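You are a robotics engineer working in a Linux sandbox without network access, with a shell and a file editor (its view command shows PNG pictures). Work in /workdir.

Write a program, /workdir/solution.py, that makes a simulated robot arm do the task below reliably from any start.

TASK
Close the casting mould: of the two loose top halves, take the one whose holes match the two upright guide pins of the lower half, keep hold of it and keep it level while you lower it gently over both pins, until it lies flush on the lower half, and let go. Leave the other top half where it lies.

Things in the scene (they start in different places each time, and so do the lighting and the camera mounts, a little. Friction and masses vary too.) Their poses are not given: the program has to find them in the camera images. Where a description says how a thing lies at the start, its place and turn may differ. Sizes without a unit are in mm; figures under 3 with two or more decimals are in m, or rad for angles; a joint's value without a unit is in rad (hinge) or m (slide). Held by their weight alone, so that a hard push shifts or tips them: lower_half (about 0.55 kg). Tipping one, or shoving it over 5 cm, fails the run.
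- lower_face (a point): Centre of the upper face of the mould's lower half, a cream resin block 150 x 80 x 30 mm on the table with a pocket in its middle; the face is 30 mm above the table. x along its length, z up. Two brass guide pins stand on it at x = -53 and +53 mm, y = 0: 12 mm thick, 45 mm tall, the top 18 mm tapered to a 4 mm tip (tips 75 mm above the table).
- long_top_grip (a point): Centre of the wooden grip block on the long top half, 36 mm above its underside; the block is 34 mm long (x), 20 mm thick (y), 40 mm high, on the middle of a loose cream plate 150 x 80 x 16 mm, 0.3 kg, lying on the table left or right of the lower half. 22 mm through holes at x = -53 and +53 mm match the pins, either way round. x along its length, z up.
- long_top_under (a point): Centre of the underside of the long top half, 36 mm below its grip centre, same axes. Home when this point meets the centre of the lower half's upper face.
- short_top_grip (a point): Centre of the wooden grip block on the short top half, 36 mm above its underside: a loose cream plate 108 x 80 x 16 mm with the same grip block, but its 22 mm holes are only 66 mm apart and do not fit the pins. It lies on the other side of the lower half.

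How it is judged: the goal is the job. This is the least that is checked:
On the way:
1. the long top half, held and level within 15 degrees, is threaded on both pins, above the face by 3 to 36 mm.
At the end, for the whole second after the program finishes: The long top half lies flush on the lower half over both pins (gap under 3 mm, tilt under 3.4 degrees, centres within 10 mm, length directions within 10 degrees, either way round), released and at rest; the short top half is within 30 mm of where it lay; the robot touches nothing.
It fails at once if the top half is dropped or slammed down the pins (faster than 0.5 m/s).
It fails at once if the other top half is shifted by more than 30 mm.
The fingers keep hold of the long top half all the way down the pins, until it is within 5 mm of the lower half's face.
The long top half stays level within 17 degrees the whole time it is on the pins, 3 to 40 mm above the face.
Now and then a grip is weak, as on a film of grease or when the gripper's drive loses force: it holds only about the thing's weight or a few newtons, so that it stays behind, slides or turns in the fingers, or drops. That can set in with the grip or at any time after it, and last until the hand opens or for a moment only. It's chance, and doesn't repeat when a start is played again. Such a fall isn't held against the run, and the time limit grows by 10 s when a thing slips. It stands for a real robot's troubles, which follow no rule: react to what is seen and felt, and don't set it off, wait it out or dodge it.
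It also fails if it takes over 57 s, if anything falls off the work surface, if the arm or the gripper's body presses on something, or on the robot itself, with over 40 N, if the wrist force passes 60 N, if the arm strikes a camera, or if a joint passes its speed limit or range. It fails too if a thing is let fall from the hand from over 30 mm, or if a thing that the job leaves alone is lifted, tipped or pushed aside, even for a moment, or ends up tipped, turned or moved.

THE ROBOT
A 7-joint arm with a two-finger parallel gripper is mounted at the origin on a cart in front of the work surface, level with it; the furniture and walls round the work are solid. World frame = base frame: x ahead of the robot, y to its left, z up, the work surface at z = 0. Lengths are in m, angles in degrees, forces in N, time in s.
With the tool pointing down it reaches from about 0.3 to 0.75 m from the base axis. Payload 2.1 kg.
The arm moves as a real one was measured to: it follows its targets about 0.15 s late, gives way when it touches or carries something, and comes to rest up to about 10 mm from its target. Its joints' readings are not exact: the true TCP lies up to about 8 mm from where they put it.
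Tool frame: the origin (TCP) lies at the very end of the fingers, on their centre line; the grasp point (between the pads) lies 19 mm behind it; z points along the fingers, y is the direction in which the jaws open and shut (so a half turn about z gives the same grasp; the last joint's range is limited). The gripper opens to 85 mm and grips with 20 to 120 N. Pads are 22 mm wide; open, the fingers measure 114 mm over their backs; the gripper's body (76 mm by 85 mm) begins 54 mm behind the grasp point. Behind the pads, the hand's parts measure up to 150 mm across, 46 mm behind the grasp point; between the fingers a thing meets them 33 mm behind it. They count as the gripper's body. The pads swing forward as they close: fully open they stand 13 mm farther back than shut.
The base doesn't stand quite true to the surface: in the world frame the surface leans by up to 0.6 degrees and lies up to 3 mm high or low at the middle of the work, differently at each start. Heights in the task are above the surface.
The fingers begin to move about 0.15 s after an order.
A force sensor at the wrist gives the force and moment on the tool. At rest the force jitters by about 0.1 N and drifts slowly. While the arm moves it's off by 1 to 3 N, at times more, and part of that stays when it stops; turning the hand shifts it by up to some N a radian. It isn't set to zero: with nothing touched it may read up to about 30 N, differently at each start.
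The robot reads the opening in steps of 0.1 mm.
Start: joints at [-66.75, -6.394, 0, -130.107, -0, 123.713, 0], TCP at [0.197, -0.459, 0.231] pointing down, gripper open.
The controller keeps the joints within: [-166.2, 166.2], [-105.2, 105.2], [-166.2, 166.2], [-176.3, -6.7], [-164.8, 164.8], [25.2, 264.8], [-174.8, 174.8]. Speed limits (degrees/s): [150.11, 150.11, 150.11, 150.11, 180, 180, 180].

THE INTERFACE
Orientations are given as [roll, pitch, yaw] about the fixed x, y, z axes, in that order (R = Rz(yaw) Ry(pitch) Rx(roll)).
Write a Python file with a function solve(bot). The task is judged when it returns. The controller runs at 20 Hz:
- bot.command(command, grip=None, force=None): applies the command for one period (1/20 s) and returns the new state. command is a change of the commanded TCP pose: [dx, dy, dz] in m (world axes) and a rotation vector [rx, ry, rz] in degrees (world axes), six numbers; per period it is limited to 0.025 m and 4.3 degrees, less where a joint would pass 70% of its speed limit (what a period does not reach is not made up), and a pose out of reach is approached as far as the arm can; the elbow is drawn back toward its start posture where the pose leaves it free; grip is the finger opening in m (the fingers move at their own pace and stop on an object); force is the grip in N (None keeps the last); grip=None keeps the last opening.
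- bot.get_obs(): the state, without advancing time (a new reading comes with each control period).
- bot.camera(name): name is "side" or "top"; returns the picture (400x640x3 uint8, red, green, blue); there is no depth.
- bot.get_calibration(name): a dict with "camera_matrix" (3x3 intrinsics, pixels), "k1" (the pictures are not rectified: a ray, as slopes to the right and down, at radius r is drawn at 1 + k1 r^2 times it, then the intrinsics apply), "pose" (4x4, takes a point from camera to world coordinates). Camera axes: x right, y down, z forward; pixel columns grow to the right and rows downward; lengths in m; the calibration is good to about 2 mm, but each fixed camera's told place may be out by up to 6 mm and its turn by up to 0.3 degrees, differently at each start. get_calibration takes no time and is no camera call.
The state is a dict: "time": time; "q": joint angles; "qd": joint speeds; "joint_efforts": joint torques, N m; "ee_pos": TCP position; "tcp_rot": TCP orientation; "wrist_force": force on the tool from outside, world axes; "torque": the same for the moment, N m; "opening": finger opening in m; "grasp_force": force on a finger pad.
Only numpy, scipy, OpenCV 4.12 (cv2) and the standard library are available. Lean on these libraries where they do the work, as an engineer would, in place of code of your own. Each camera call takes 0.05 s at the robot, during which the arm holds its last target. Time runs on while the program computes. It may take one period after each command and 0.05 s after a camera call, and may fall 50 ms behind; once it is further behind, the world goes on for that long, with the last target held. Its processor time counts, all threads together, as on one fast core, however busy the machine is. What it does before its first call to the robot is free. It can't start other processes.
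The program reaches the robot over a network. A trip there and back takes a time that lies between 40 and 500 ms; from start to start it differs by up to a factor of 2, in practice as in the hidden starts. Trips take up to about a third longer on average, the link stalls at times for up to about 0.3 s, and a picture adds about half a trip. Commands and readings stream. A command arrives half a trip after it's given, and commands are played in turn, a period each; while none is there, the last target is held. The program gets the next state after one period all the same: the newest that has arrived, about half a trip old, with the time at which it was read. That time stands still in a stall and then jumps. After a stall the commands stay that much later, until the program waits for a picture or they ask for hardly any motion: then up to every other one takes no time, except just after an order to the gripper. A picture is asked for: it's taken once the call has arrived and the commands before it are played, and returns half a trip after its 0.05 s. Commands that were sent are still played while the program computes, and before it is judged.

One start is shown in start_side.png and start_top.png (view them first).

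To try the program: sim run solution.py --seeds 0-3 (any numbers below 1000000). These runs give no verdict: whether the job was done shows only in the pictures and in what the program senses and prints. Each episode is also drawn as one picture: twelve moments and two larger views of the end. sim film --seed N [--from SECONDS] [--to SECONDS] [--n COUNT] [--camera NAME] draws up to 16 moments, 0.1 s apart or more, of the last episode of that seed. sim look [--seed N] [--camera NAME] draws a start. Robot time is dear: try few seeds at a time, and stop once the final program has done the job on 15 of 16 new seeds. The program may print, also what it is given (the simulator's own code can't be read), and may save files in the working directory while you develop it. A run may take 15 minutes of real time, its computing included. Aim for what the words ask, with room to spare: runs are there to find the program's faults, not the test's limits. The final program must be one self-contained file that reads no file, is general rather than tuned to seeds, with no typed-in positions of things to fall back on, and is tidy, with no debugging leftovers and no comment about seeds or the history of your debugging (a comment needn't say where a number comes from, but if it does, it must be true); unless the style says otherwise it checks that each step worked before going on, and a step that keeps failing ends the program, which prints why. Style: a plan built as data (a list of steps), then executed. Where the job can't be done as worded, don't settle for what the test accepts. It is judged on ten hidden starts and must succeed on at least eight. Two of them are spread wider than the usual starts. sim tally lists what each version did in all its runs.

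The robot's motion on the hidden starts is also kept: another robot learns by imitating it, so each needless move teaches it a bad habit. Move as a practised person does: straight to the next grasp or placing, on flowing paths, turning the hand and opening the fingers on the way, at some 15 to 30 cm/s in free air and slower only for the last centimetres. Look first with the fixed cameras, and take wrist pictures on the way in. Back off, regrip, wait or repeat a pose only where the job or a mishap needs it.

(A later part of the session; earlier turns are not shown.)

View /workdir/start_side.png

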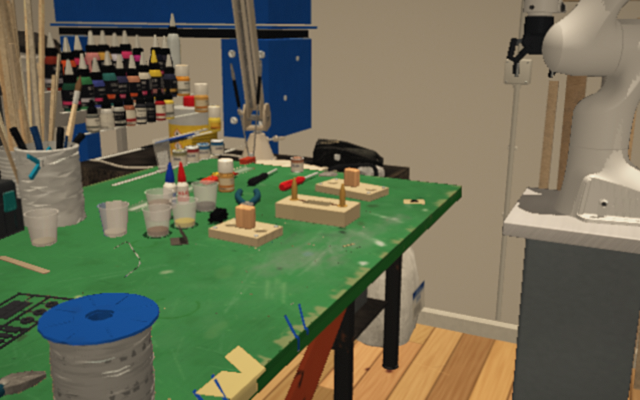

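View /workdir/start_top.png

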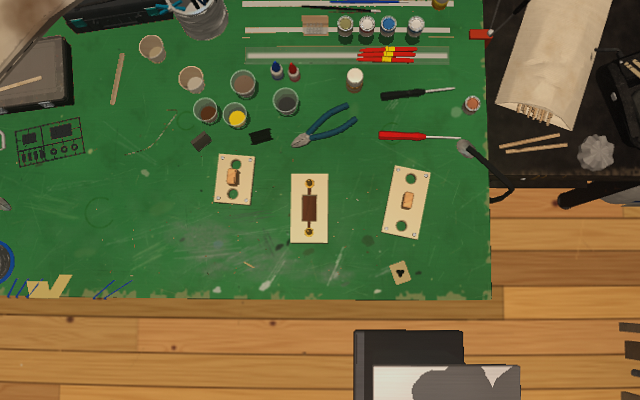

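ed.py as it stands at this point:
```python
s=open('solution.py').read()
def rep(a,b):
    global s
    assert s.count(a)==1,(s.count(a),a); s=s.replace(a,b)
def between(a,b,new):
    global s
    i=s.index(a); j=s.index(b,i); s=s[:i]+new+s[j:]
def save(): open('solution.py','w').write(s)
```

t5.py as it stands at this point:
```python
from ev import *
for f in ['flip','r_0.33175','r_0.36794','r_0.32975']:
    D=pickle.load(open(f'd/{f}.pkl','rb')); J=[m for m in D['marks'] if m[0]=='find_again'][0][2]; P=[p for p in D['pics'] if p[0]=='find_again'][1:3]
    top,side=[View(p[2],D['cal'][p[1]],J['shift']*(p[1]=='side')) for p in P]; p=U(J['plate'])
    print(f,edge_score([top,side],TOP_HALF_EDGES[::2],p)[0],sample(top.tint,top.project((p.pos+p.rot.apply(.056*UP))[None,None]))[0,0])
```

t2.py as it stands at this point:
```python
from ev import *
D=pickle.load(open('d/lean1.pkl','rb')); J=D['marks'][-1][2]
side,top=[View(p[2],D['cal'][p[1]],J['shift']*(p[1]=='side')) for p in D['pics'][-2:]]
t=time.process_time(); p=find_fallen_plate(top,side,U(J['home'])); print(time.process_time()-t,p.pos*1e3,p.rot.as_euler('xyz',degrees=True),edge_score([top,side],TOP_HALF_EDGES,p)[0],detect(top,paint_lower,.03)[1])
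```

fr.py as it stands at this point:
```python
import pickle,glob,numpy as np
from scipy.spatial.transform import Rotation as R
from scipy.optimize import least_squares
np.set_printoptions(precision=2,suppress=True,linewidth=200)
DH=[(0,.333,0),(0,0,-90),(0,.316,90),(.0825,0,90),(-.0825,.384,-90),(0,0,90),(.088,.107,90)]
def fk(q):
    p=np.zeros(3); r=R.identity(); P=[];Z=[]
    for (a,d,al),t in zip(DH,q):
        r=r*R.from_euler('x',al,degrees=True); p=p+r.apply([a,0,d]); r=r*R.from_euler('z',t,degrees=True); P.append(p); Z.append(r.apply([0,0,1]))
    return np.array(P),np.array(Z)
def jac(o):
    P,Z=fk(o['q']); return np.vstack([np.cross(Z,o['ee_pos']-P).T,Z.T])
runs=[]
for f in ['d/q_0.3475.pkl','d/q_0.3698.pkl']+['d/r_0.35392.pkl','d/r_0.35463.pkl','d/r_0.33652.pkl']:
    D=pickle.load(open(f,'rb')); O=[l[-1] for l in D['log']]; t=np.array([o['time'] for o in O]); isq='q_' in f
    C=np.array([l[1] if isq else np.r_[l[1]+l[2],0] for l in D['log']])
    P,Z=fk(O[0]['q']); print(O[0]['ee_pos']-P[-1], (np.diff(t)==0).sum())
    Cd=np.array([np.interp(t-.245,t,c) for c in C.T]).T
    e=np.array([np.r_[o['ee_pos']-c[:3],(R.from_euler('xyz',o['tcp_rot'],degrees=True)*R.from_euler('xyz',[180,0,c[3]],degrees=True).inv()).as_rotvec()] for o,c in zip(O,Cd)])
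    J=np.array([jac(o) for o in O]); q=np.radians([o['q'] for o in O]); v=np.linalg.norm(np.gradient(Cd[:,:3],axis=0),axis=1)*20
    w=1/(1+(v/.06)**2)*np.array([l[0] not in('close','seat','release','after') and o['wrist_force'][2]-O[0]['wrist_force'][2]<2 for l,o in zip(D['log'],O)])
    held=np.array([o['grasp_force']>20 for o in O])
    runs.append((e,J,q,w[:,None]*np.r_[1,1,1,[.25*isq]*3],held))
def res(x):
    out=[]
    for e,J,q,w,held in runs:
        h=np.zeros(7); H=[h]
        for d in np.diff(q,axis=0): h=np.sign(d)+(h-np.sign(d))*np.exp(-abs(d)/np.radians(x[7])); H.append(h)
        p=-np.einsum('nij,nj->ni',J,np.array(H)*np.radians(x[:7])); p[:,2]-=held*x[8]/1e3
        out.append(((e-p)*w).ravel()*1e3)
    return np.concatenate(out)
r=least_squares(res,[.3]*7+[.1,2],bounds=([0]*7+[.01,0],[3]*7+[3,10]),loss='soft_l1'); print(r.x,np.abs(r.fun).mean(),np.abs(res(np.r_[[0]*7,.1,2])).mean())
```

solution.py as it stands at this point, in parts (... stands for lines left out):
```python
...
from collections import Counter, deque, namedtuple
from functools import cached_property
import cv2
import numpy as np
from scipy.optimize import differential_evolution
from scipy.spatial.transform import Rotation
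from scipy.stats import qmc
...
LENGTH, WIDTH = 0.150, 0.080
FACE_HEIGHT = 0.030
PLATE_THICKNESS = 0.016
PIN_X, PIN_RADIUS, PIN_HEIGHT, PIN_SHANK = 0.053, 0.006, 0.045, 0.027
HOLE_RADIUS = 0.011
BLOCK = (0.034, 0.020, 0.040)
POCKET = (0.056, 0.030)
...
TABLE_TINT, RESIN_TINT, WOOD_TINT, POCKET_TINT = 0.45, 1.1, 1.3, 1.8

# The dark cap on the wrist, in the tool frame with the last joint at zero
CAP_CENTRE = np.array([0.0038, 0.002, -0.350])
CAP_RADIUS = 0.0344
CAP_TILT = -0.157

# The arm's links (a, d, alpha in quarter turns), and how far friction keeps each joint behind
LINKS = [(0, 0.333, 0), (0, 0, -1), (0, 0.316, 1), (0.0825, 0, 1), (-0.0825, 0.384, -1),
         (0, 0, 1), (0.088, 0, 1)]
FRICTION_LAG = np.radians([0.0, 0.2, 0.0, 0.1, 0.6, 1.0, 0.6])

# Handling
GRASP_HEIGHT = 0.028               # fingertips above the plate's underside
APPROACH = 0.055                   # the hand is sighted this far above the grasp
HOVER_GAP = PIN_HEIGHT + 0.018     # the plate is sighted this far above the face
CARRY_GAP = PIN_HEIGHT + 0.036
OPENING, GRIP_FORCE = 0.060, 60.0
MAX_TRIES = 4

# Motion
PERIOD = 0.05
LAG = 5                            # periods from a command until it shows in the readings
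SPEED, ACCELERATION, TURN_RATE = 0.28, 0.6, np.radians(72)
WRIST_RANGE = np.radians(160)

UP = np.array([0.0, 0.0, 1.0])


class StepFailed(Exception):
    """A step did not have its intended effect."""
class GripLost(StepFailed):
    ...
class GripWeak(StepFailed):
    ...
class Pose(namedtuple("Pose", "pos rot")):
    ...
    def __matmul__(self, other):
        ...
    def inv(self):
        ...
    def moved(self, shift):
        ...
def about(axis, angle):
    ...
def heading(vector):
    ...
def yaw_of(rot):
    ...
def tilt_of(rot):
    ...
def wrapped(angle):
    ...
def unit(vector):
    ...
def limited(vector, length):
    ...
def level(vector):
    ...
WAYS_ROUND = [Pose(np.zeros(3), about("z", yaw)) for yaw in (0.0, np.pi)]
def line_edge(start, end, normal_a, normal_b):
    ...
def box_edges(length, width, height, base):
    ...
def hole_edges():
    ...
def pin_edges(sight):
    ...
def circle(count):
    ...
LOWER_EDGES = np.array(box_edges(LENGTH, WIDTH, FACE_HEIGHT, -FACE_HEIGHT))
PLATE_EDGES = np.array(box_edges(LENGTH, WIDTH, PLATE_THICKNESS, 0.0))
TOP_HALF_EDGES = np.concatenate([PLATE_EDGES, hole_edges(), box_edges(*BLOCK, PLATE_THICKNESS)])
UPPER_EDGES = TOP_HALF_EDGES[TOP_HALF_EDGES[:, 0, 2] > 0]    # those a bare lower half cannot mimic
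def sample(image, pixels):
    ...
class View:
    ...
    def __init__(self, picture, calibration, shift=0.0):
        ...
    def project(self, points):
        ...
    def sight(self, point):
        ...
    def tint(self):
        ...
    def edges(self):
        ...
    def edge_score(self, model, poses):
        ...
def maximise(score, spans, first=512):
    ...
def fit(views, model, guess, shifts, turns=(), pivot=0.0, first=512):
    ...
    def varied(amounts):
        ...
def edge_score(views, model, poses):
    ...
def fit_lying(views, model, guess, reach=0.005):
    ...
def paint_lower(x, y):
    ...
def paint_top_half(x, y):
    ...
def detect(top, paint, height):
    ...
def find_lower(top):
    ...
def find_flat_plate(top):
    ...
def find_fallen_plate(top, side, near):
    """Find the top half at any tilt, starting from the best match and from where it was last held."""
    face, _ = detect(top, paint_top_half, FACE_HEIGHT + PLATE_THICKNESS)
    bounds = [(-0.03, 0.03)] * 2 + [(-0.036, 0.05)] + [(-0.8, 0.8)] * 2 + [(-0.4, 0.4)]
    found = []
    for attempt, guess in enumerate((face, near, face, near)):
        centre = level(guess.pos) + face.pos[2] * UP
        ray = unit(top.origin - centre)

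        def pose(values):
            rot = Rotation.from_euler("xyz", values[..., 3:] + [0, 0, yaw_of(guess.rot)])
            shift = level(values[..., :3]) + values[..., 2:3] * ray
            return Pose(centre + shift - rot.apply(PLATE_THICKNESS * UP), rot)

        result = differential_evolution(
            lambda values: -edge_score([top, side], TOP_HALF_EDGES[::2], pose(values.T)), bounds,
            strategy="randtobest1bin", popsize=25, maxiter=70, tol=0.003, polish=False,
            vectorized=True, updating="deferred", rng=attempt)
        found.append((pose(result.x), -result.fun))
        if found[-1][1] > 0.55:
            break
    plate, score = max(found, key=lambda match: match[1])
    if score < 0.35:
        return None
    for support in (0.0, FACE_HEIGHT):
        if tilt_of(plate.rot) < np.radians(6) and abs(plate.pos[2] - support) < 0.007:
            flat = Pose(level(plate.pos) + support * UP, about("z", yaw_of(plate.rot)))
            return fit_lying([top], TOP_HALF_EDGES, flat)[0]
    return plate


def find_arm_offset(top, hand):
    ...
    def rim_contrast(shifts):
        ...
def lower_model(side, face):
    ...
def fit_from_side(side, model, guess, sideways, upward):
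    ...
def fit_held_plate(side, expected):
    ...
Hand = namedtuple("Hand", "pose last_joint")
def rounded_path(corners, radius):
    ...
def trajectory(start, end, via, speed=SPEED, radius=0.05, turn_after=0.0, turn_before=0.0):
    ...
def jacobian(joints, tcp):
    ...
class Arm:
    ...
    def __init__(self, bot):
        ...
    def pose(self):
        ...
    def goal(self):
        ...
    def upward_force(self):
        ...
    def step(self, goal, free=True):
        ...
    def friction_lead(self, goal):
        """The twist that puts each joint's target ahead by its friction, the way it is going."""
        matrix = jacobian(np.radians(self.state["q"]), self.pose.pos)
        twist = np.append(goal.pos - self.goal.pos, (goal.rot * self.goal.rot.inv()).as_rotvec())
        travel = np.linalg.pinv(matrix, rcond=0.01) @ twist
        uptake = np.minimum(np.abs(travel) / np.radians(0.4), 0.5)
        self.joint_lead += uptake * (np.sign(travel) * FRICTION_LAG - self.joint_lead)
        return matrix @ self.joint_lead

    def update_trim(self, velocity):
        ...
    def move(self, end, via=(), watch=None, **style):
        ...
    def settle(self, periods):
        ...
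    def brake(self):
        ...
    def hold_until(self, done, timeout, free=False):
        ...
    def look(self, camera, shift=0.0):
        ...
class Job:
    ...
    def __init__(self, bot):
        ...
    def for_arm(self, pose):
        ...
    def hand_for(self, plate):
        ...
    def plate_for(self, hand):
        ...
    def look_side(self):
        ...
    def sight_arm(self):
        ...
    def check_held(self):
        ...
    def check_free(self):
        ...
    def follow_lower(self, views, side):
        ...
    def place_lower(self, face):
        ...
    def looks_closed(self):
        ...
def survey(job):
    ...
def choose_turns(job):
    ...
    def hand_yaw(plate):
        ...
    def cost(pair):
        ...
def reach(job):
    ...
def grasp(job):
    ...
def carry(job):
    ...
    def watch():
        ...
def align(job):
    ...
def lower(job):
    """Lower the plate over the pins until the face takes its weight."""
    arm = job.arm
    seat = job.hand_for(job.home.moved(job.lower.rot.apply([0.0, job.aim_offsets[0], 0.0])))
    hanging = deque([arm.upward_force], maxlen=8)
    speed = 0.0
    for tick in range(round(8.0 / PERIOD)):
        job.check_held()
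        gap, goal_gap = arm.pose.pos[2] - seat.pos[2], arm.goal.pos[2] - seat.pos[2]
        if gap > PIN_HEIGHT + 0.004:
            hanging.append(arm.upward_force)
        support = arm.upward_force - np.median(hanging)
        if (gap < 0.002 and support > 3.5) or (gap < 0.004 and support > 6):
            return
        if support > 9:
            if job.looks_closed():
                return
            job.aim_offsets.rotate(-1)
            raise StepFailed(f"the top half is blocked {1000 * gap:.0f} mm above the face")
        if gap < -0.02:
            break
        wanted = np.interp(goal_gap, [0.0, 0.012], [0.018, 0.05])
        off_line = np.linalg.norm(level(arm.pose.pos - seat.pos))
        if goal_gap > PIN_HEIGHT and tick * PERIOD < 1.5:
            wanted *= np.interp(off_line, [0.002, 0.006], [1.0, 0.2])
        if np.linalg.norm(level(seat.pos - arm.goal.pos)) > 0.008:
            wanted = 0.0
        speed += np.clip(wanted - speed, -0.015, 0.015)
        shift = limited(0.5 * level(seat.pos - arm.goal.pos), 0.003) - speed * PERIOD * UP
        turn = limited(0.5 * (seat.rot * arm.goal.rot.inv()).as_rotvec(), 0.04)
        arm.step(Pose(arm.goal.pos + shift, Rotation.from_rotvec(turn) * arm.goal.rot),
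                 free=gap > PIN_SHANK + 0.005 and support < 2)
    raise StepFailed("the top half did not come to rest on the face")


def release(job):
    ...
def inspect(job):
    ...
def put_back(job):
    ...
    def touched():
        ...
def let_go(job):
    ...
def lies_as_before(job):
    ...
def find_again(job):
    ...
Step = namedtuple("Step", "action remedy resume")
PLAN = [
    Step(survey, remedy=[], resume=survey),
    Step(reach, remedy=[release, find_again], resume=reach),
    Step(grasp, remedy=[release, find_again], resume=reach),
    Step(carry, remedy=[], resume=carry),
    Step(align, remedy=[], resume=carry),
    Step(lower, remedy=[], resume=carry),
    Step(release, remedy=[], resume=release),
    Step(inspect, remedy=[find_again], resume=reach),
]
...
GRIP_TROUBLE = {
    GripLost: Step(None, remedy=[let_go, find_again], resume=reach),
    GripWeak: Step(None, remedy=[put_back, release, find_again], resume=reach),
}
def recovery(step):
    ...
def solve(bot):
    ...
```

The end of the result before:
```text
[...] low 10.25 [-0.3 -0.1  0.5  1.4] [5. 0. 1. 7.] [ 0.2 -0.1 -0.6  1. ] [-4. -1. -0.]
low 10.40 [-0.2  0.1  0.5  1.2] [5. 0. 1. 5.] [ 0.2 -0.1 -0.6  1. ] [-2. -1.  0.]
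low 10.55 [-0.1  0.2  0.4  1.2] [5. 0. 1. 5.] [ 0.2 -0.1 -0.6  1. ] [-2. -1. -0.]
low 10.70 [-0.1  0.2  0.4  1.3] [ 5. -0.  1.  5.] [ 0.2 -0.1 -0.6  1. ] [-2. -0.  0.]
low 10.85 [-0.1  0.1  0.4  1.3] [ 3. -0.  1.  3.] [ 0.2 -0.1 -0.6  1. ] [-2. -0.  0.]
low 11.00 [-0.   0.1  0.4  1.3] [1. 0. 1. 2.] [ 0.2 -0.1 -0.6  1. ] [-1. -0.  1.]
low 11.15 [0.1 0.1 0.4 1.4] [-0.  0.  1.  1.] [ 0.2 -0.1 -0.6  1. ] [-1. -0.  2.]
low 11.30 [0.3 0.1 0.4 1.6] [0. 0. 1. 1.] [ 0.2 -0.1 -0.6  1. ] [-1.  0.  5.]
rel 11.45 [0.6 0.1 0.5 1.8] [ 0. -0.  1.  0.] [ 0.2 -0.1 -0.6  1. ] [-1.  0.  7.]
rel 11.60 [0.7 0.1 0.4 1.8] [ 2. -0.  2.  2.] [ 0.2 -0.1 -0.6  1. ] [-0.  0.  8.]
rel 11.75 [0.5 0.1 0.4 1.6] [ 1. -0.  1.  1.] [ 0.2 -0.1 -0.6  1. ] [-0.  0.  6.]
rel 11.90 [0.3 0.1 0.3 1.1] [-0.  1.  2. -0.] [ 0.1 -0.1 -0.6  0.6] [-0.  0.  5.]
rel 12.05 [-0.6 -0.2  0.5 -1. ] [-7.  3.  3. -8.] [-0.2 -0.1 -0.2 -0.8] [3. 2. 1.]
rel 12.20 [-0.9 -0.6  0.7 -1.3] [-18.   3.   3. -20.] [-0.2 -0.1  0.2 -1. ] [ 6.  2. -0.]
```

```bash
cd /workdir; cat > fr3.py <<'E'
exec(open('fr.py').read().split('runs=[]')[0])
runs=[]
for f in ('0.31930','0.33344','0.37125'):
    L=[l for l in pickle.load(open(f'd/r_{f}.pkl','rb'))['log'] if l[0]!='after']; O=[l[3] for l in L]; n=len(L)
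    print([O[i]['q'].round(0) for i in (n//3,n//2,n-1)])
    J=np.array([jac(o) for o in O]); G=np.array([l[1] for l in L]); GR=R.from_quat([o['cmd'][2] for o in O])
    tw=np.vstack([np.zeros(6),np.c_[np.diff(G,axis=0),(GR[1:]*GR[:-1].inv()).as_rotvec()]]); tr=np.einsum('nij,nj->ni',np.linalg.pinv(J,rcond=.01),tw)
    P=np.array([o['ee_pos'] for o in O]); PR=R.from_euler('xyz',[o['tcp_rot'] for o in O],degrees=True)
    e=np.c_[np.array([o['cmd'][0] for o in O])[:-5]-P[5:],(R.from_quat([o['cmd'][1] for o in O])[:-5]*PR[5:].inv()).as_rotvec()]
    w=(np.linalg.norm(tw[:-5,:2],axis=1)<.001)&(np.linalg.norm(np.diff(P[4:,:2],axis=0),axis=1)<.002)&np.array([l[0] in('grasp','lower','carry') for l in L[:-5]])
    runs.append((J[:-5],tr[:-5],e,w[:,None]*np.array([1,1,0,.1,.1,.05])))
def res(x):
    out=[]
    for J,tr,e,w in runs:
        h=np.zeros(7); H=[]
        for t in tr: h=h+np.minimum(abs(t)/np.radians(x[7]),.5)*(np.sign(t)*np.radians(x[:7])-h); H.append(h)
        out.append(((e-np.einsum('nij,nj->ni',J,H))*w)[w[:,0]>0]*1e3)
    return np.concatenate(out)
x0=np.array([0,.2,0,.1,.6,1,.6,.4])
r=least_squares(lambda x:res(x).ravel(),x0+.01,bounds=(0,5))
for x in(np.r_[[0]*7,1],x0,r.x): print(x,np.sqrt((res(x)**2).mean(0)),abs(res(x)).max(0))
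E
python3 fr3.py
```

```text
[array([ -13.,   11.,   50., -126.,  -15.,  136.,  157.]), array([ 28.,  40.,  16., -98., -15., 135., 166.]), array([  11.,   26.,    4., -109.,   -4.,  138.,   37.])]
[array([   2.,   23.,   25., -110.,  -12.,  132.,   12.]), array([ 18.,  39.,  11., -97., -10., 135.,  13.]), array([  20.,    1.,    0., -147.,    1.,  149.,   40.])]
[array([ -12.,   -5.,   48., -142.,    2.,  140.,   67.]), array([  14.,   20.,   23., -133.,  -16.,  151.,   83.]), array([  16.,   29.,    3., -104.,   -2.,  134.,   40.])]
[0 0 0 0 0 0 0 1] [5.25 4.57 0.   1.33 1.8  0.69] [10.8   8.3   0.    2.21  2.83  1.08]
[0.  0.2 0.  0.1 0.6 1.  0.6 0.4] [2.69 3.36 0.   1.08 1.01 0.73] [7.2  5.68 0.   1.88 2.26 1.2 ]
[0.08 0.   0.   0.04 0.   1.31 0.22 0.27] [2.   1.81 0.   0.75 0.85 0.68] [6.58 4.56 0.   2.73 2.65 1.19]
```

```bash
cd /workdir; cat > e5.py <<'E'
from ed import *
rep('[0.0, 0.2, 0.0, 0.1, 0.6, 1.0, 0.6]','[0.05, 0.05, 0.0, 0.05, 0.0, 1.3, 0.3]')
rep("and how far friction keeps each joint behind","and how far each joint's target leads against friction")
import ed; ed.s=ed.s.replace('FRICTION_LAG','FRICTION_LEAD')
rep('np.radians(160)','np.radians(140)')
rep('goal_gap > PIN_HEIGHT and tick * PERIOD < 1.5','gap > PIN_HEIGHT and tick * PERIOD < 2.0')
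rep('[0.002, 0.006], [1.0, 0.2]','[0.003, 0.007], [1.0, 0.3]')
rep('''    """Find the top half at any tilt, starting from the best match and from where it was last held."""''','''    """Find the top half, flat or leaning, starting from the best match and from where it was last held."""''')
between('        found.append((pose(result.x)','    for support in','''        plate, score = pose(result.x), -result.fun
        block_top = plate.pos + plate.rot.apply((PLATE_THICKNESS + BLOCK[2]) * UP)
        is_wood = abs(sample(top.tint, top.project(block_top[None, None])).item() - WOOD_TINT) < 0.3
        if is_wood and score > 0.35:
            found.append((plate, score))
            if score > 0.55:
                break
    if not found:
        return None
    plate, _ = max(found, key=lambda match: match[1])
''')
save()
E
python3 e5.py; cat >> t5.py <<'E'
    p=find_fallen_plate(top,side,U(J['home'])); print(p and (p.pos*1e3,p.rot.as_euler('xyz',degrees=True)))
E
python3 t5.py; python3 t2.py; awk 'length>105' solution.py; sed -n '/- the steps/,$p' solution.py
```

```bash
cd /workdir; sim run solution.py --seeds 100-105
```

```text
1.16.1
flip 0.4866693676695132 1.8
None
r_0.33175 0.6253143529380223 1.3649325
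(array([541.2, 264.2,   0. ]), array([  0. ,   0. , -15.5]))
r_0.36794 0.7089115246338247 1.3169538
(array([515.8, 165.4,   0. ]), array([ 0. ,  0. , -0.3]))
r_0.32975 0.6469782246971083 1.3027267
(array([553.9, 179.8,  30. ]), array([ 0. ,  0. , 16.8]))
1.16.1
0.42811786100000004 [444.7 201.7  15.4] [-22.8  -0.4  -5.8] 0.7175954242209892 0.7597683072090149
    """Find the top half, flat or leaning, starting from the best match and from where it was last held."""
        self.commanded = Pose(self.commanded.pos + shift, Rotation.from_rotvec(turn) * self.commanded.rot)
        """Move to a pose. `watch` is called each period and ends the move by returning True or raising."""
    return score_now > max(0.6 * score_then, 0.25) and abs(shift[2]) < 0.002 and np.linalg.norm(shift) < 0.006
# ---------------------------------------------------------------- the steps

class Job:
    """What the steps know and pass on to each other."""

    def __init__(self, bot):
        self.arm = Arm(bot)
        self.lower = None                # centre of the lower half's face, in the scene
        self.plate = None                # centre of the long top half's underside, where it last lay
        self.home = None                 # where that is to go
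        self.grasp = None                # the hand's pose on the lying plate, in the scene
        self.in_hand = None              # the held plate in the tool frame
        self.arm_offset = np.zeros(3)    # scene less arm coordinates
        self.side_shift = np.zeros(3)    # correction to the side camera's place
        self.plate_view = None           # a side picture of the plate where it last lay
        self.free_force = 0.0            # the upward force on the empty hand
        self.aim_offsets = deque([0.0, 0.007, -0.007])

    def for_arm(self, pose):
        return pose.moved(-self.arm_offset)

    def hand_for(self, plate):
        return self.for_arm(plate @ self.in_hand.inv())

    def plate_for(self, hand):
        return hand.moved(self.arm_offset) @ self.in_hand

    def look_side(self):
        return self.arm.look("side", self.side_shift)

    def sight_arm(self):
        offset = find_arm_offset(*self.arm.look("top"))
        if offset is not None:
            self.arm_offset = offset

    def check_held(self):
        if self.arm.state["opening"] < BLOCK[1] - 0.006:
            raise GripLost("the top half slipped out of the fingers")

    def check_free(self):
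        if self.arm.upward_force - self.free_force > 12:
            raise StepFailed("the hand met something on its way")

    def follow_lower(self, views, side):
        """Move the lower half's pose, and home with it, if the pictures show that it has shifted."""
        model = lower_model(side, self.lower)
        face, score = fit_lying(views, model, self.lower, reach=0.012)
        if score > edge_score(views, model, self.lower)[0] + 0.1:
            self.place_lower(face)
        return score > 0.2

    def place_lower(self, face):
        self.lower = face
        self.home = min((face @ way for way in WAYS_ROUND),
                        key=lambda home: (home.rot * self.home.rot.inv()).magnitude())

    def looks_closed(self):
        side, _ = self.look_side()
        plate, score = fit_from_side(side, UPPER_EDGES, self.home.moved(0.020 * UP), 0.008, 0.026)
        return score > 0.2 and abs(plate.pos[2] - self.home.pos[2]) < 0.004


def survey(job):
    """Find the lower half and the matching top half, and tie the side camera to the scene."""
    top, _ = job.arm.look("top")
    side, _ = job.arm.look("side")
    job.lower, job.plate = find_lower(top), find_flat_plate(top)
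    if job.lower is None or job.plate is None or np.linalg.norm(job.plate.pos - job.lower.pos) < WIDTH:
        raise StepFailed("the lower half and the long top half are not both in sight")
    seen, score = fit_from_side(side, lower_model(side, job.lower), job.lower, 0.028, 0.022)
    if score < 0.2:
        raise StepFailed("the side camera does not show the lower half")
    job.side_shift = job.lower.pos - seen.pos
    side.origin = side.origin + job.side_shift
    job.plate_view = side


def choose_turns(job):
    """Of the two ways round to grasp and to place, take those with the least turning of the wrist."""
    def hand_yaw(plate):
        bearing = heading(plate.pos)
        wrist = wrapped(yaw_of(plate.rot) - bearing)
        return bearing + wrist, abs(wrist) > WRIST_RANGE

    def cost(pair):
        (now, _), (pick, pick_out), (place, place_out) = map(hand_yaw, (job.arm.goal, *pair))
        out_of_range = pick_out or place_out or abs(pick - now) > 0.97 * np.pi
        return abs(place - pick) + 0.4 * abs(pick - now) + 100 * out_of_range

    return min(((job.plate @ a, job.lower @ b) for a in WAYS_ROUND for b in WAYS_ROUND), key=cost)


def reach(job):
    """Swing the open hand to just above the grip block, and sight it there."""
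    arm = job.arm
    job.plate, job.home = choose_turns(job)
    job.grasp = job.plate @ Pose(GRASP_HEIGHT * UP, about("x", np.pi))
    normal = job.plate.rot.apply(UP)
    above = job.for_arm(job.grasp).moved(APPROACH * normal)
    far = np.linalg.norm(level(above.pos - arm.goal.pos)) > 0.06
    arm.opening = OPENING
    job.free_force = arm.upward_force
    arm.move(above, [above.pos + 0.05 * normal] if far else [], radius=0.12, watch=job.check_free)
    arm.settle(1)
    job.sight_arm()
    if not arm.hold_until(lambda: np.linalg.norm(arm.pose.pos - above.pos) < 0.025
                          and arm.state["opening"] > OPENING - 0.005, 1.5, free=True):
        raise StepFailed("the open hand did not arrive above the grip block")


def grasp(job):
    """Go down round the grip block and close the fingers on it."""
    arm = job.arm
    target = job.for_arm(job.grasp)
    job.free_force = arm.upward_force
    arm.move(target, [target.pos + job.plate.rot.apply(0.6 * APPROACH * UP)], speed=0.08,
             watch=job.check_free)
    arm.opening = 0.0
    arm.hold_until(lambda: arm.state["opening"] < BLOCK[1] + 0.02, 1.0, free=True)
    firm = arm.hold_until(lambda: arm.state["grasp_force"] > GRIP_FORCE / 2, 1.0)
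    if not firm or abs(arm.state["opening"] - BLOCK[1]) > 0.005:
        raise StepFailed("the fingers did not close firmly on the grip block")
    # The pads centre the block between them and square it; along them it stays as it lay.
    lying = arm.pose.moved(job.arm_offset).inv() @ job.plate
    length_axis = lying.rot.apply([1.0, 0.0, 0.0])
    job.in_hand = Pose(lying.pos * [1, 0, 1], about("y", -np.arcsin(length_axis[2])) * about("x", np.pi))


def carry(job):
    """Swing the plate, level, to just above the pins; if it is over them already, only lift it."""
    arm = job.arm
    start, hover = arm.goal.pos, job.hand_for(job.home.moved(HOVER_GAP * UP))
    height = max(hover.pos[2] + CARRY_GAP - HOVER_GAP, start[2] + 0.04)
    grip = deque([GRIP_FORCE], maxlen=4)

    def watch():
        job.check_held()
        grip.append(arm.state["grasp_force"])
        if max(grip) < GRIP_FORCE / 2 and np.linalg.norm(level(hover.pos - arm.goal.pos)) > WIDTH:
            raise GripWeak("the grip has gone weak")
        if arm.pose.pos[2] > start[2] + 0.02:
            job.check_free()

    if np.linalg.norm(level(hover.pos - start)) < 0.025:
        clear = level(start) + max(hover.pos[2], arm.pose.pos[2] + 0.015) * UP
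        arm.move(Pose(clear, hover.rot), speed=0.08, turn_after=PIN_HEIGHT, watch=job.check_held)
    else:
        arm.move(hover, [level(start) + height * UP, level(hover.pos) + height * UP],
                 turn_after=0.055, watch=watch)
    arm.settle(3)


def align(job):
    """Measure where the held plate is: the top camera sights the arm, the side camera the plate.

    Where a picture is too unclear, the estimate from the grasp stands.
    """
    job.sight_arm()
    side, hand = job.look_side()
    job.check_held()
    plate, score = fit_held_plate(side, job.plate_for(hand.pose))
    if score > 0.2:
        job.in_hand = hand.pose.moved(job.arm_offset).inv() @ plate
    plate = job.plate_for(hand.pose)
    if plate.pos[2] - PIN_X * np.sin(tilt_of(plate.rot)) < FACE_HEIGHT + PIN_HEIGHT + 0.002:
        raise StepFailed("the top half hangs too low to clear the pins")
    if not job.follow_lower([side], side):
        raise StepFailed("the lower half is no longer where it was seen")


def lower(job):
    """Lower the plate over the pins until the face takes its weight."""
    arm = job.arm
    seat = job.hand_for(job.home.moved(job.lower.rot.apply([0.0, job.aim_offsets[0], 0.0])))
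    hanging = deque([arm.upward_force], maxlen=8)
    speed = 0.0
    for tick in range(round(8.0 / PERIOD)):
        job.check_held()
        gap, goal_gap = arm.pose.pos[2] - seat.pos[2], arm.goal.pos[2] - seat.pos[2]
        if gap > PIN_HEIGHT + 0.004:
            hanging.append(arm.upward_force)
        support = arm.upward_force - np.median(hanging)
        if (gap < 0.002 and support > 3.5) or (gap < 0.004 and support > 6):
            return
        if support > 9:
            if job.looks_closed():
                return
            job.aim_offsets.rotate(-1)
            raise StepFailed(f"the top half is blocked {1000 * gap:.0f} mm above the face")
        if gap < -0.02:
            break
        wanted = np.interp(goal_gap, [0.0, 0.012], [0.018, 0.05])
        off_line = np.linalg.norm(level(arm.pose.pos - seat.pos))
        if gap > PIN_HEIGHT and tick * PERIOD < 2.0:
            wanted *= np.interp(off_line, [0.003, 0.007], [1.0, 0.3])
        if np.linalg.norm(level(seat.pos - arm.goal.pos)) > 0.008:
            wanted = 0.0
        speed += np.clip(wanted - speed, -0.015, 0.015)
        shift = limited(0.5 * level(seat.pos - arm.goal.pos), 0.003) - speed * PERIOD * UP
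        turn = limited(0.5 * (seat.rot * arm.goal.rot.inv()).as_rotvec(), 0.04)
        arm.step(Pose(arm.goal.pos + shift, Rotation.from_rotvec(turn) * arm.goal.rot),
                 free=gap > PIN_SHANK + 0.005 and support < 2)
    raise StepFailed("the top half did not come to rest on the face")


def release(job):
    """Open the fingers and draw the hand back off the grip block."""
    arm = job.arm
    arm.opening = OPENING
    if not arm.hold_until(lambda: arm.state["opening"] > BLOCK[1] + 0.008, 2.0):
        raise StepFailed("the fingers did not open")
    arm.move(arm.goal.moved(arm.goal.rot.apply(-0.06 * UP)))


def inspect(job):
    """Check in the side picture that the top half lies on the face."""
    if not job.looks_closed():
        raise StepFailed("the top half is not seen flush on the lower half")


def put_back(job):
    """Set the plate down where it was picked up; having slid, it may touch down early."""
    arm = job.arm
    spot = job.for_arm(job.grasp)

    def touched():
        job.check_held()
        return arm.upward_force - job.free_force > 3

    above = spot.moved(0.025 * UP)
    height = max(arm.goal.pos[2], above.pos[2])
    arm.move(above, [level(spot.pos) + height * UP], speed=0.2, turn_before=0.04, watch=touched)
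    arm.move(spot, speed=0.04, watch=touched)


def let_go(job):
    """Open the empty hand, clear above whatever it has lost."""
    arm = job.arm
    arm.opening = OPENING
    height = max(arm.goal.pos[2], job.grasp.pos[2] + APPROACH)
    if np.linalg.norm(level(arm.goal.pos - job.lower.pos)) < LENGTH:
        height = max(height, FACE_HEIGHT + CARRY_GAP + GRASP_HEIGHT)
    arm.move(Pose(level(arm.goal.pos) + height * UP, arm.goal.rot))


def lies_as_before(job):
    side, _ = job.look_side()
    (then, score_then), (now, score_now) = (fit_from_side(view, TOP_HALF_EDGES, job.plate, 0.012, 0.008)
                                            for view in (job.plate_view, side))
    shift = now.pos - then.pos
    return score_now > max(0.6 * score_then, 0.25) and abs(shift[2]) < 0.002 and np.linalg.norm(shift) < 0.006


def find_again(job):
    """Find the top half after a mishap; if it has moved, swing the arm out of the top camera's way."""
    if lies_as_before(job):
        return
    arm = job.arm
    held = Pose(arm.pose.pos, about("z", yaw_of(arm.pose.rot)))
    bearing = min(heading(job.plate.pos), heading(job.lower.pos)) - np.radians(30)
    swing = about("z", bearing - heading(arm.goal.pos))
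    aside = Pose(swing.apply(level(arm.goal.pos)) + 0.2 * UP, swing * held.rot * about("x", np.pi))
    arm.move(aside, [level(arm.goal.pos) + 0.2 * UP])
    arm.settle(2)
    top, _ = arm.look("top")
    side, _ = job.look_side()
    plate = find_fallen_plate(top, side, held)
    if plate is None or tilt_of(plate.rot) > np.radians(50):
        raise StepFailed("the top half is not seen lying so that it can be grasped")
    job.plate, job.plate_view = plate, side
    if np.linalg.norm(level(plate.pos - job.lower.pos)) > WIDTH / 2:
        face = find_lower(top)
        if face is not None and np.linalg.norm(face.pos - job.lower.pos) < WIDTH / 2:
            job.place_lower(face)
        job.follow_lower([top, side], side)


# ---------------------------------------------------------------- the plan

# When a step fails, its `remedy` steps are run and the plan goes on from `resume`.
Step = namedtuple("Step", "action remedy resume")

PLAN = [
    Step(survey, remedy=[], resume=survey),
    Step(reach, remedy=[release, find_again], resume=reach),
    Step(grasp, remedy=[release, find_again], resume=reach),
    Step(carry, remedy=[], resume=carry),
    Step(align, remedy=[], resume=carry),
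    Step(lower, remedy=[], resume=carry),
    Step(release, remedy=[], resume=release),
    Step(inspect, remedy=[find_again], resume=reach),
]

# Trouble with the grip has the same remedy in whichever step it turns up.
GRIP_TROUBLE = {
    GripLost: Step(None, remedy=[let_go, find_again], resume=reach),
    GripWeak: Step(None, remedy=[put_back, release, find_again], resume=reach),
}


def recovery(step):
    """The steps that remain once `step` has failed."""
    remedies = [Step(action, step.remedy[i:], step.resume) for i, action in enumerate(step.remedy)]
    return remedies + PLAN[[planned.action for planned in PLAN].index(step.resume):]


def solve(bot):
    job, steps, failures = Job(bot), list(PLAN), Counter()
    while steps:
        step = steps.pop(0)
        try:
            step.action(job)
        except StepFailed as failure:
            job.arm.brake()
            name = step.action.__name__
            failures[name] += 1
            if failures[name] == MAX_TRIES:
                print(f"Giving up, '{name}' failed {MAX_TRIES} times: {failure}")
                return
            print(f"'{name}' failed: {failure}")
            steps = recovery(GRIP_TROUBLE.get(type(failure), step))
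    print("The mould is closed.")
```

```text
seed 100: ran (12.86 s, 0.47 s of it while the program computed)
  peaks (forces smoothed over 0.04 s; joint_speed as a share of its limit): {'wrist_N': 6.62, 'joint_speed': 0.29}
  printed:
    The mould is closed.
seed 101: ran (12.3 s, 0.45 s of it while the program computed)
  peaks (forces smoothed over 0.04 s; joint_speed as a share of its limit): {'wrist_N': 7.63, 'joint_speed': 0.43}
  printed:
    The mould is closed.
seed 102: ran (12.16 s, 0.47 s of it while the program computed)
  peaks (forces smoothed over 0.04 s; joint_speed as a share of its limit): {'wrist_N': 7.35, 'joint_speed': 0.25}
  printed:
    The mould is closed.
seed 103: ran (13.06 s, 0.47 s of it while the program computed)
  peaks (forces smoothed over 0.04 s; joint_speed as a share of its limit): {'wrist_N': 6.43, 'joint_speed': 0.31}
  printed:
    The mould is closed.
seed 104: ran (13.52 s, 0.47 s of it while the program computed)
  peaks (forces smoothed over 0.04 s; joint_speed as a share of its limit): {'wrist_N': 6.18, 'joint_speed': 0.33}
  printed:
    The mould is closed.
seed 105: ran (12.46 s, 0.42 s of it while the program computed)
  peaks (forces smoothed over 0.04 s; joint_speed as a share of its limit): {'wrist_N': 8.25, 'joint_speed': 0.31}
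  printed:
    The mould is closed.
seed 100 drawn, picture: /workdir/pics/film_33_100.png
seed 101 drawn, picture: /workdir/pics/film_33_101.png
seed 102 drawn, picture: /workdir/pics/film_33_102.png
seed 103 drawn, picture: /workdir/pics/film_33_103.png
seed 104 drawn, picture: /workdir/pics/film_33_104.png
seed 105 drawn, picture: /workdir/pics/film_33_105.png
6 run
```

```bash
cd /workdir; sim run solution.py --seeds 106-115 | grep -v -e drawn -e printed; python3 - <<'E'
import cv2,glob,numpy as np
from solution import *
L=[]
for s in range(100,116):
    im=cv2.imread(glob.glob(f'pics/film_*_{s}.png')[0]); a=im[775:985,160:470]; b=cv2.resize(im[860:1000,790:1030],(360,210),interpolation=2)
    t=np.hstack([a,b]); cv2.putText(t,str(s),(3,18),0,.6,(0,255,255),2); L.append(t)
L+=[L[0]*0]*2
cv2.imwrite('d/S.png',np.vstack([np.hstack(L[i:i+3]) for i in range(0,18,3)]))
p=Pose(np.array([.5,.1,.2]),about('x',np.pi))
print([len(trajectory(p,e,v)) for e in (p,Pose(p.pos,about('z',.3)*p.rot)) for v in ([],[p.pos])])
E
sim tally | tail -4
```

View /workdir/d/S.png

```text
seed 106: ran (16.77 s, 0.47 s of it while the program computed)
  peaks (forces smoothed over 0.04 s; joint_speed as a share of its limit): {'wrist_N': 6.57, 'joint_speed': 0.34}
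    'carry' failed: the grip has gone weak
    'put_back' failed: the top half slipped out of the fingers
    The mould is closed.
seed 107: ran (11.77 s, 0.5 s of it while the program computed)
  peaks (forces smoothed over 0.04 s; joint_speed as a share of its limit): {'wrist_N': 7.34, 'joint_speed': 0.29}
    The mould is closed.
seed 108: ran (11.72 s, 0.5 s of it while the program computed)
  peaks (forces smoothed over 0.04 s; joint_speed as a share of its limit): {'wrist_N': 7.94, 'joint_speed': 0.54}
    The mould is closed.
seed 109: ran (12.63 s, 0.49 s of it while the program computed)
  peaks (forces smoothed over 0.04 s; joint_speed as a share of its limit): {'wrist_N': 9.64, 'joint_speed': 0.42}
    The mould is closed.
seed 110: ran (12.47 s, 0.41 s of it while the program computed)
  peaks (forces smoothed over 0.04 s; joint_speed as a share of its limit): {'wrist_N': 5.99, 'joint_speed': 0.28}
    The mould is closed.
seed 111: ran (14.09 s, 0.47 s of it while the program computed)
  peaks (forces smoothed over 0.04 s; joint_speed as a share of its limit): {'wrist_N': 5.24, 'joint_speed': 0.38}
    The mould is closed.
seed 112: ran (13.01 s, 0.48 s of it while the program computed)
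  peaks (forces smoothed over 0.04 s; joint_speed as a share of its limit): {'wrist_N': 7.85, 'joint_speed': 0.52}
    The mould is closed.
seed 113: ran (12.21 s, 0.46 s of it while the program computed)
  peaks (forces smoothed over 0.04 s; joint_speed as a share of its limit): {'wrist_N': 6.29, 'joint_speed': 0.55}
    The mould is closed.
seed 114: ran (12.92 s, 0.47 s of it while the program computed)
  peaks (forces smoothed over 0.04 s; joint_speed as a share of its limit): {'wrist_N': 5.17, 'joint_speed': 0.51}
    The mould is closed.
seed 115: ran (11.66 s, 0.45 s of it while the program computed)
  peaks (forces smoothed over 0.04 s; joint_speed as a share of its limit): {'wrist_N': 7.49, 'joint_speed': 0.28}
    The mould is closed.
10 run
[1, 1, 5, 5]
version 10, dev.py: 1 runs, on seeds 17; peak wrist force 10 N, highest fall 0 mm, largest shift of a thing to be left alone 0 mm
version 11, dev.py: 1 runs, on seeds 18; peak wrist force 14 N, highest fall 45 mm, largest shift of a thing to be left alone 14 mm
version 12, dev.py: 3 runs, on seeds 18-19,21; peak wrist force 9 N, highest fall 0 mm, largest shift of a thing to be left alone 0 mm
version 13, solution.py as it stands: 16 runs, on seeds 100-115; peak wrist force 10 N, highest fall 0 mm, largest shift of a thing to be left alone 0 mm
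```

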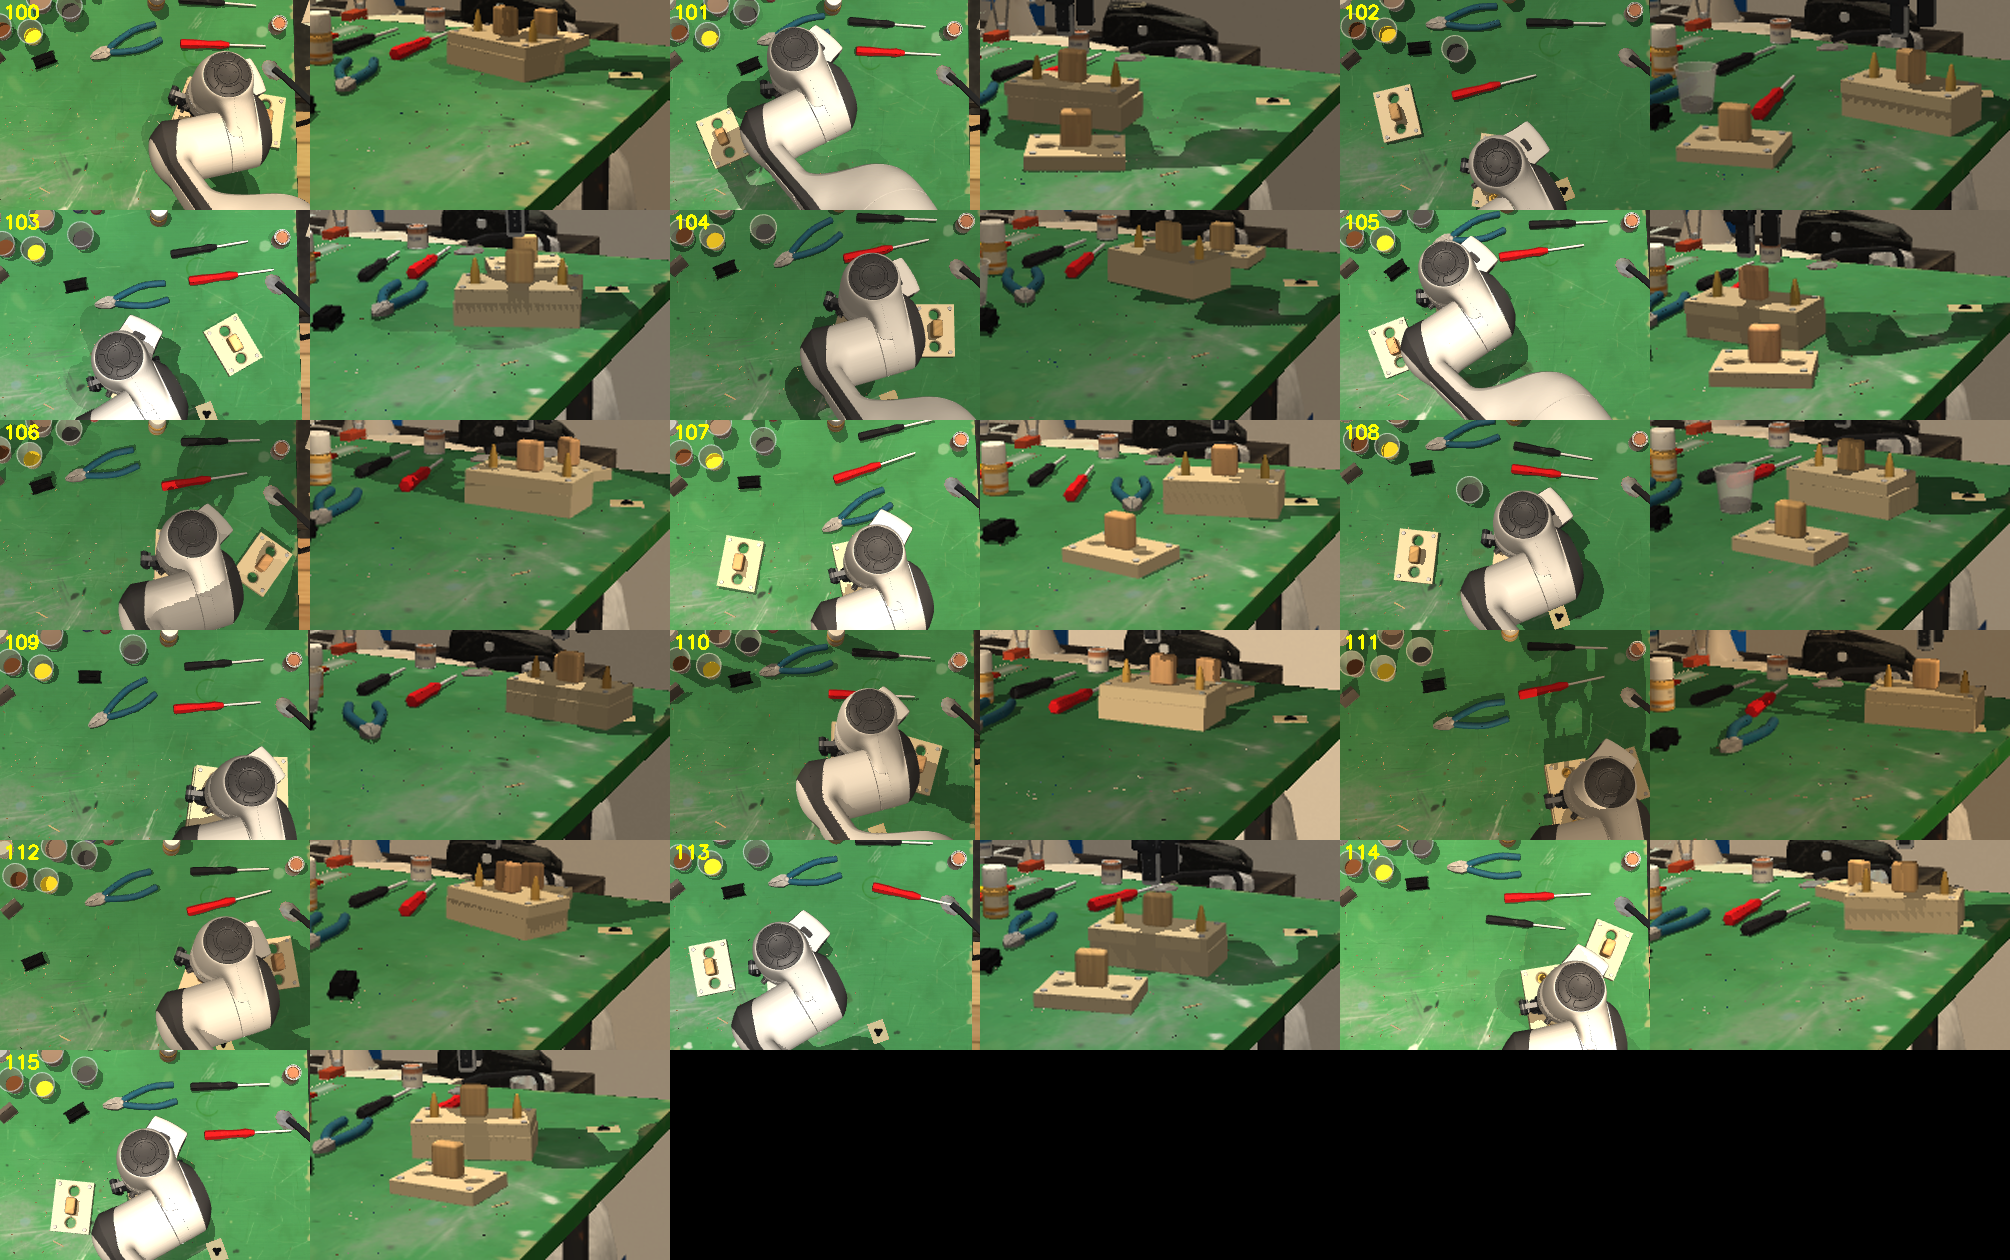

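```bash
cd /workdir; mkdir -p dev; for f in *.py harness.txt d; do [ $f = solution.py ] || mv $f dev/; done; ls; grep -n -i -E 'seed|todo|open\(|pickle' solution.py; sim tally
```

```text
dev
pics
solution.py
start_side.png
start_top.png
versions 1-1: 4 runs
version 2, probe2.py: 3 runs, on seeds 3-5; peak wrist force 10 N, highest fall 0 mm, largest shift of a thing to be left alone 0 mm
version 3, dev.py: 4 runs, on seeds 4-7; peak wrist force 11 N, highest fall 0 mm, largest shift of a thing to be left alone 0 mm
version 4, dev.py: 6 runs, on seeds 6,8-11,20; peak wrist force 7 N, highest fall 0 mm, largest shift of a thing to be left alone 0 mm
version 5, dev.py: 1 runs, on seeds 12; peak wrist force 13 N, highest fall 78 mm, largest shift of a thing to be left alone 0 mm
version 6, dev.py: 1 runs, on seeds 13; peak wrist force 6 N, highest fall 21 mm, largest shift of a thing to be left alone 0 mm
version 7, dev.py: 1 runs, on seeds 14; peak wrist force 12 N, highest fall 21 mm, largest shift of a thing to be left alone 0 mm
version 8, dev.py: 1 runs, on seeds 15; peak wrist force 7 N, highest fall 0 mm, largest shift of a thing to be left alone 0 mm
version 9, dev.py: 1 runs, on seeds 16; peak wrist force 10 N, highest fall 0 mm, largest shift of a thing to be left alone 0 mm
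version 10, dev.py: 1 runs, on seeds 17; peak wrist force 10 N, highest fall 0 mm, largest shift of a thing to be left alone 0 mm
version 11, dev.py: 1 runs, on seeds 18; peak wrist force 14 N, highest fall 45 mm, largest shift of a thing to be left alone 14 mm
version 12, dev.py: 3 runs, on seeds 18-19,21; peak wrist force 9 N, highest fall 0 mm, largest shift of a thing to be left alone 0 mm
version 13, solution.py as it stands: 16 runs, on seeds 100-115; peak wrist force 10 N, highest fall 0 mm, largest shift of a thing to be left alone 0 mm
```

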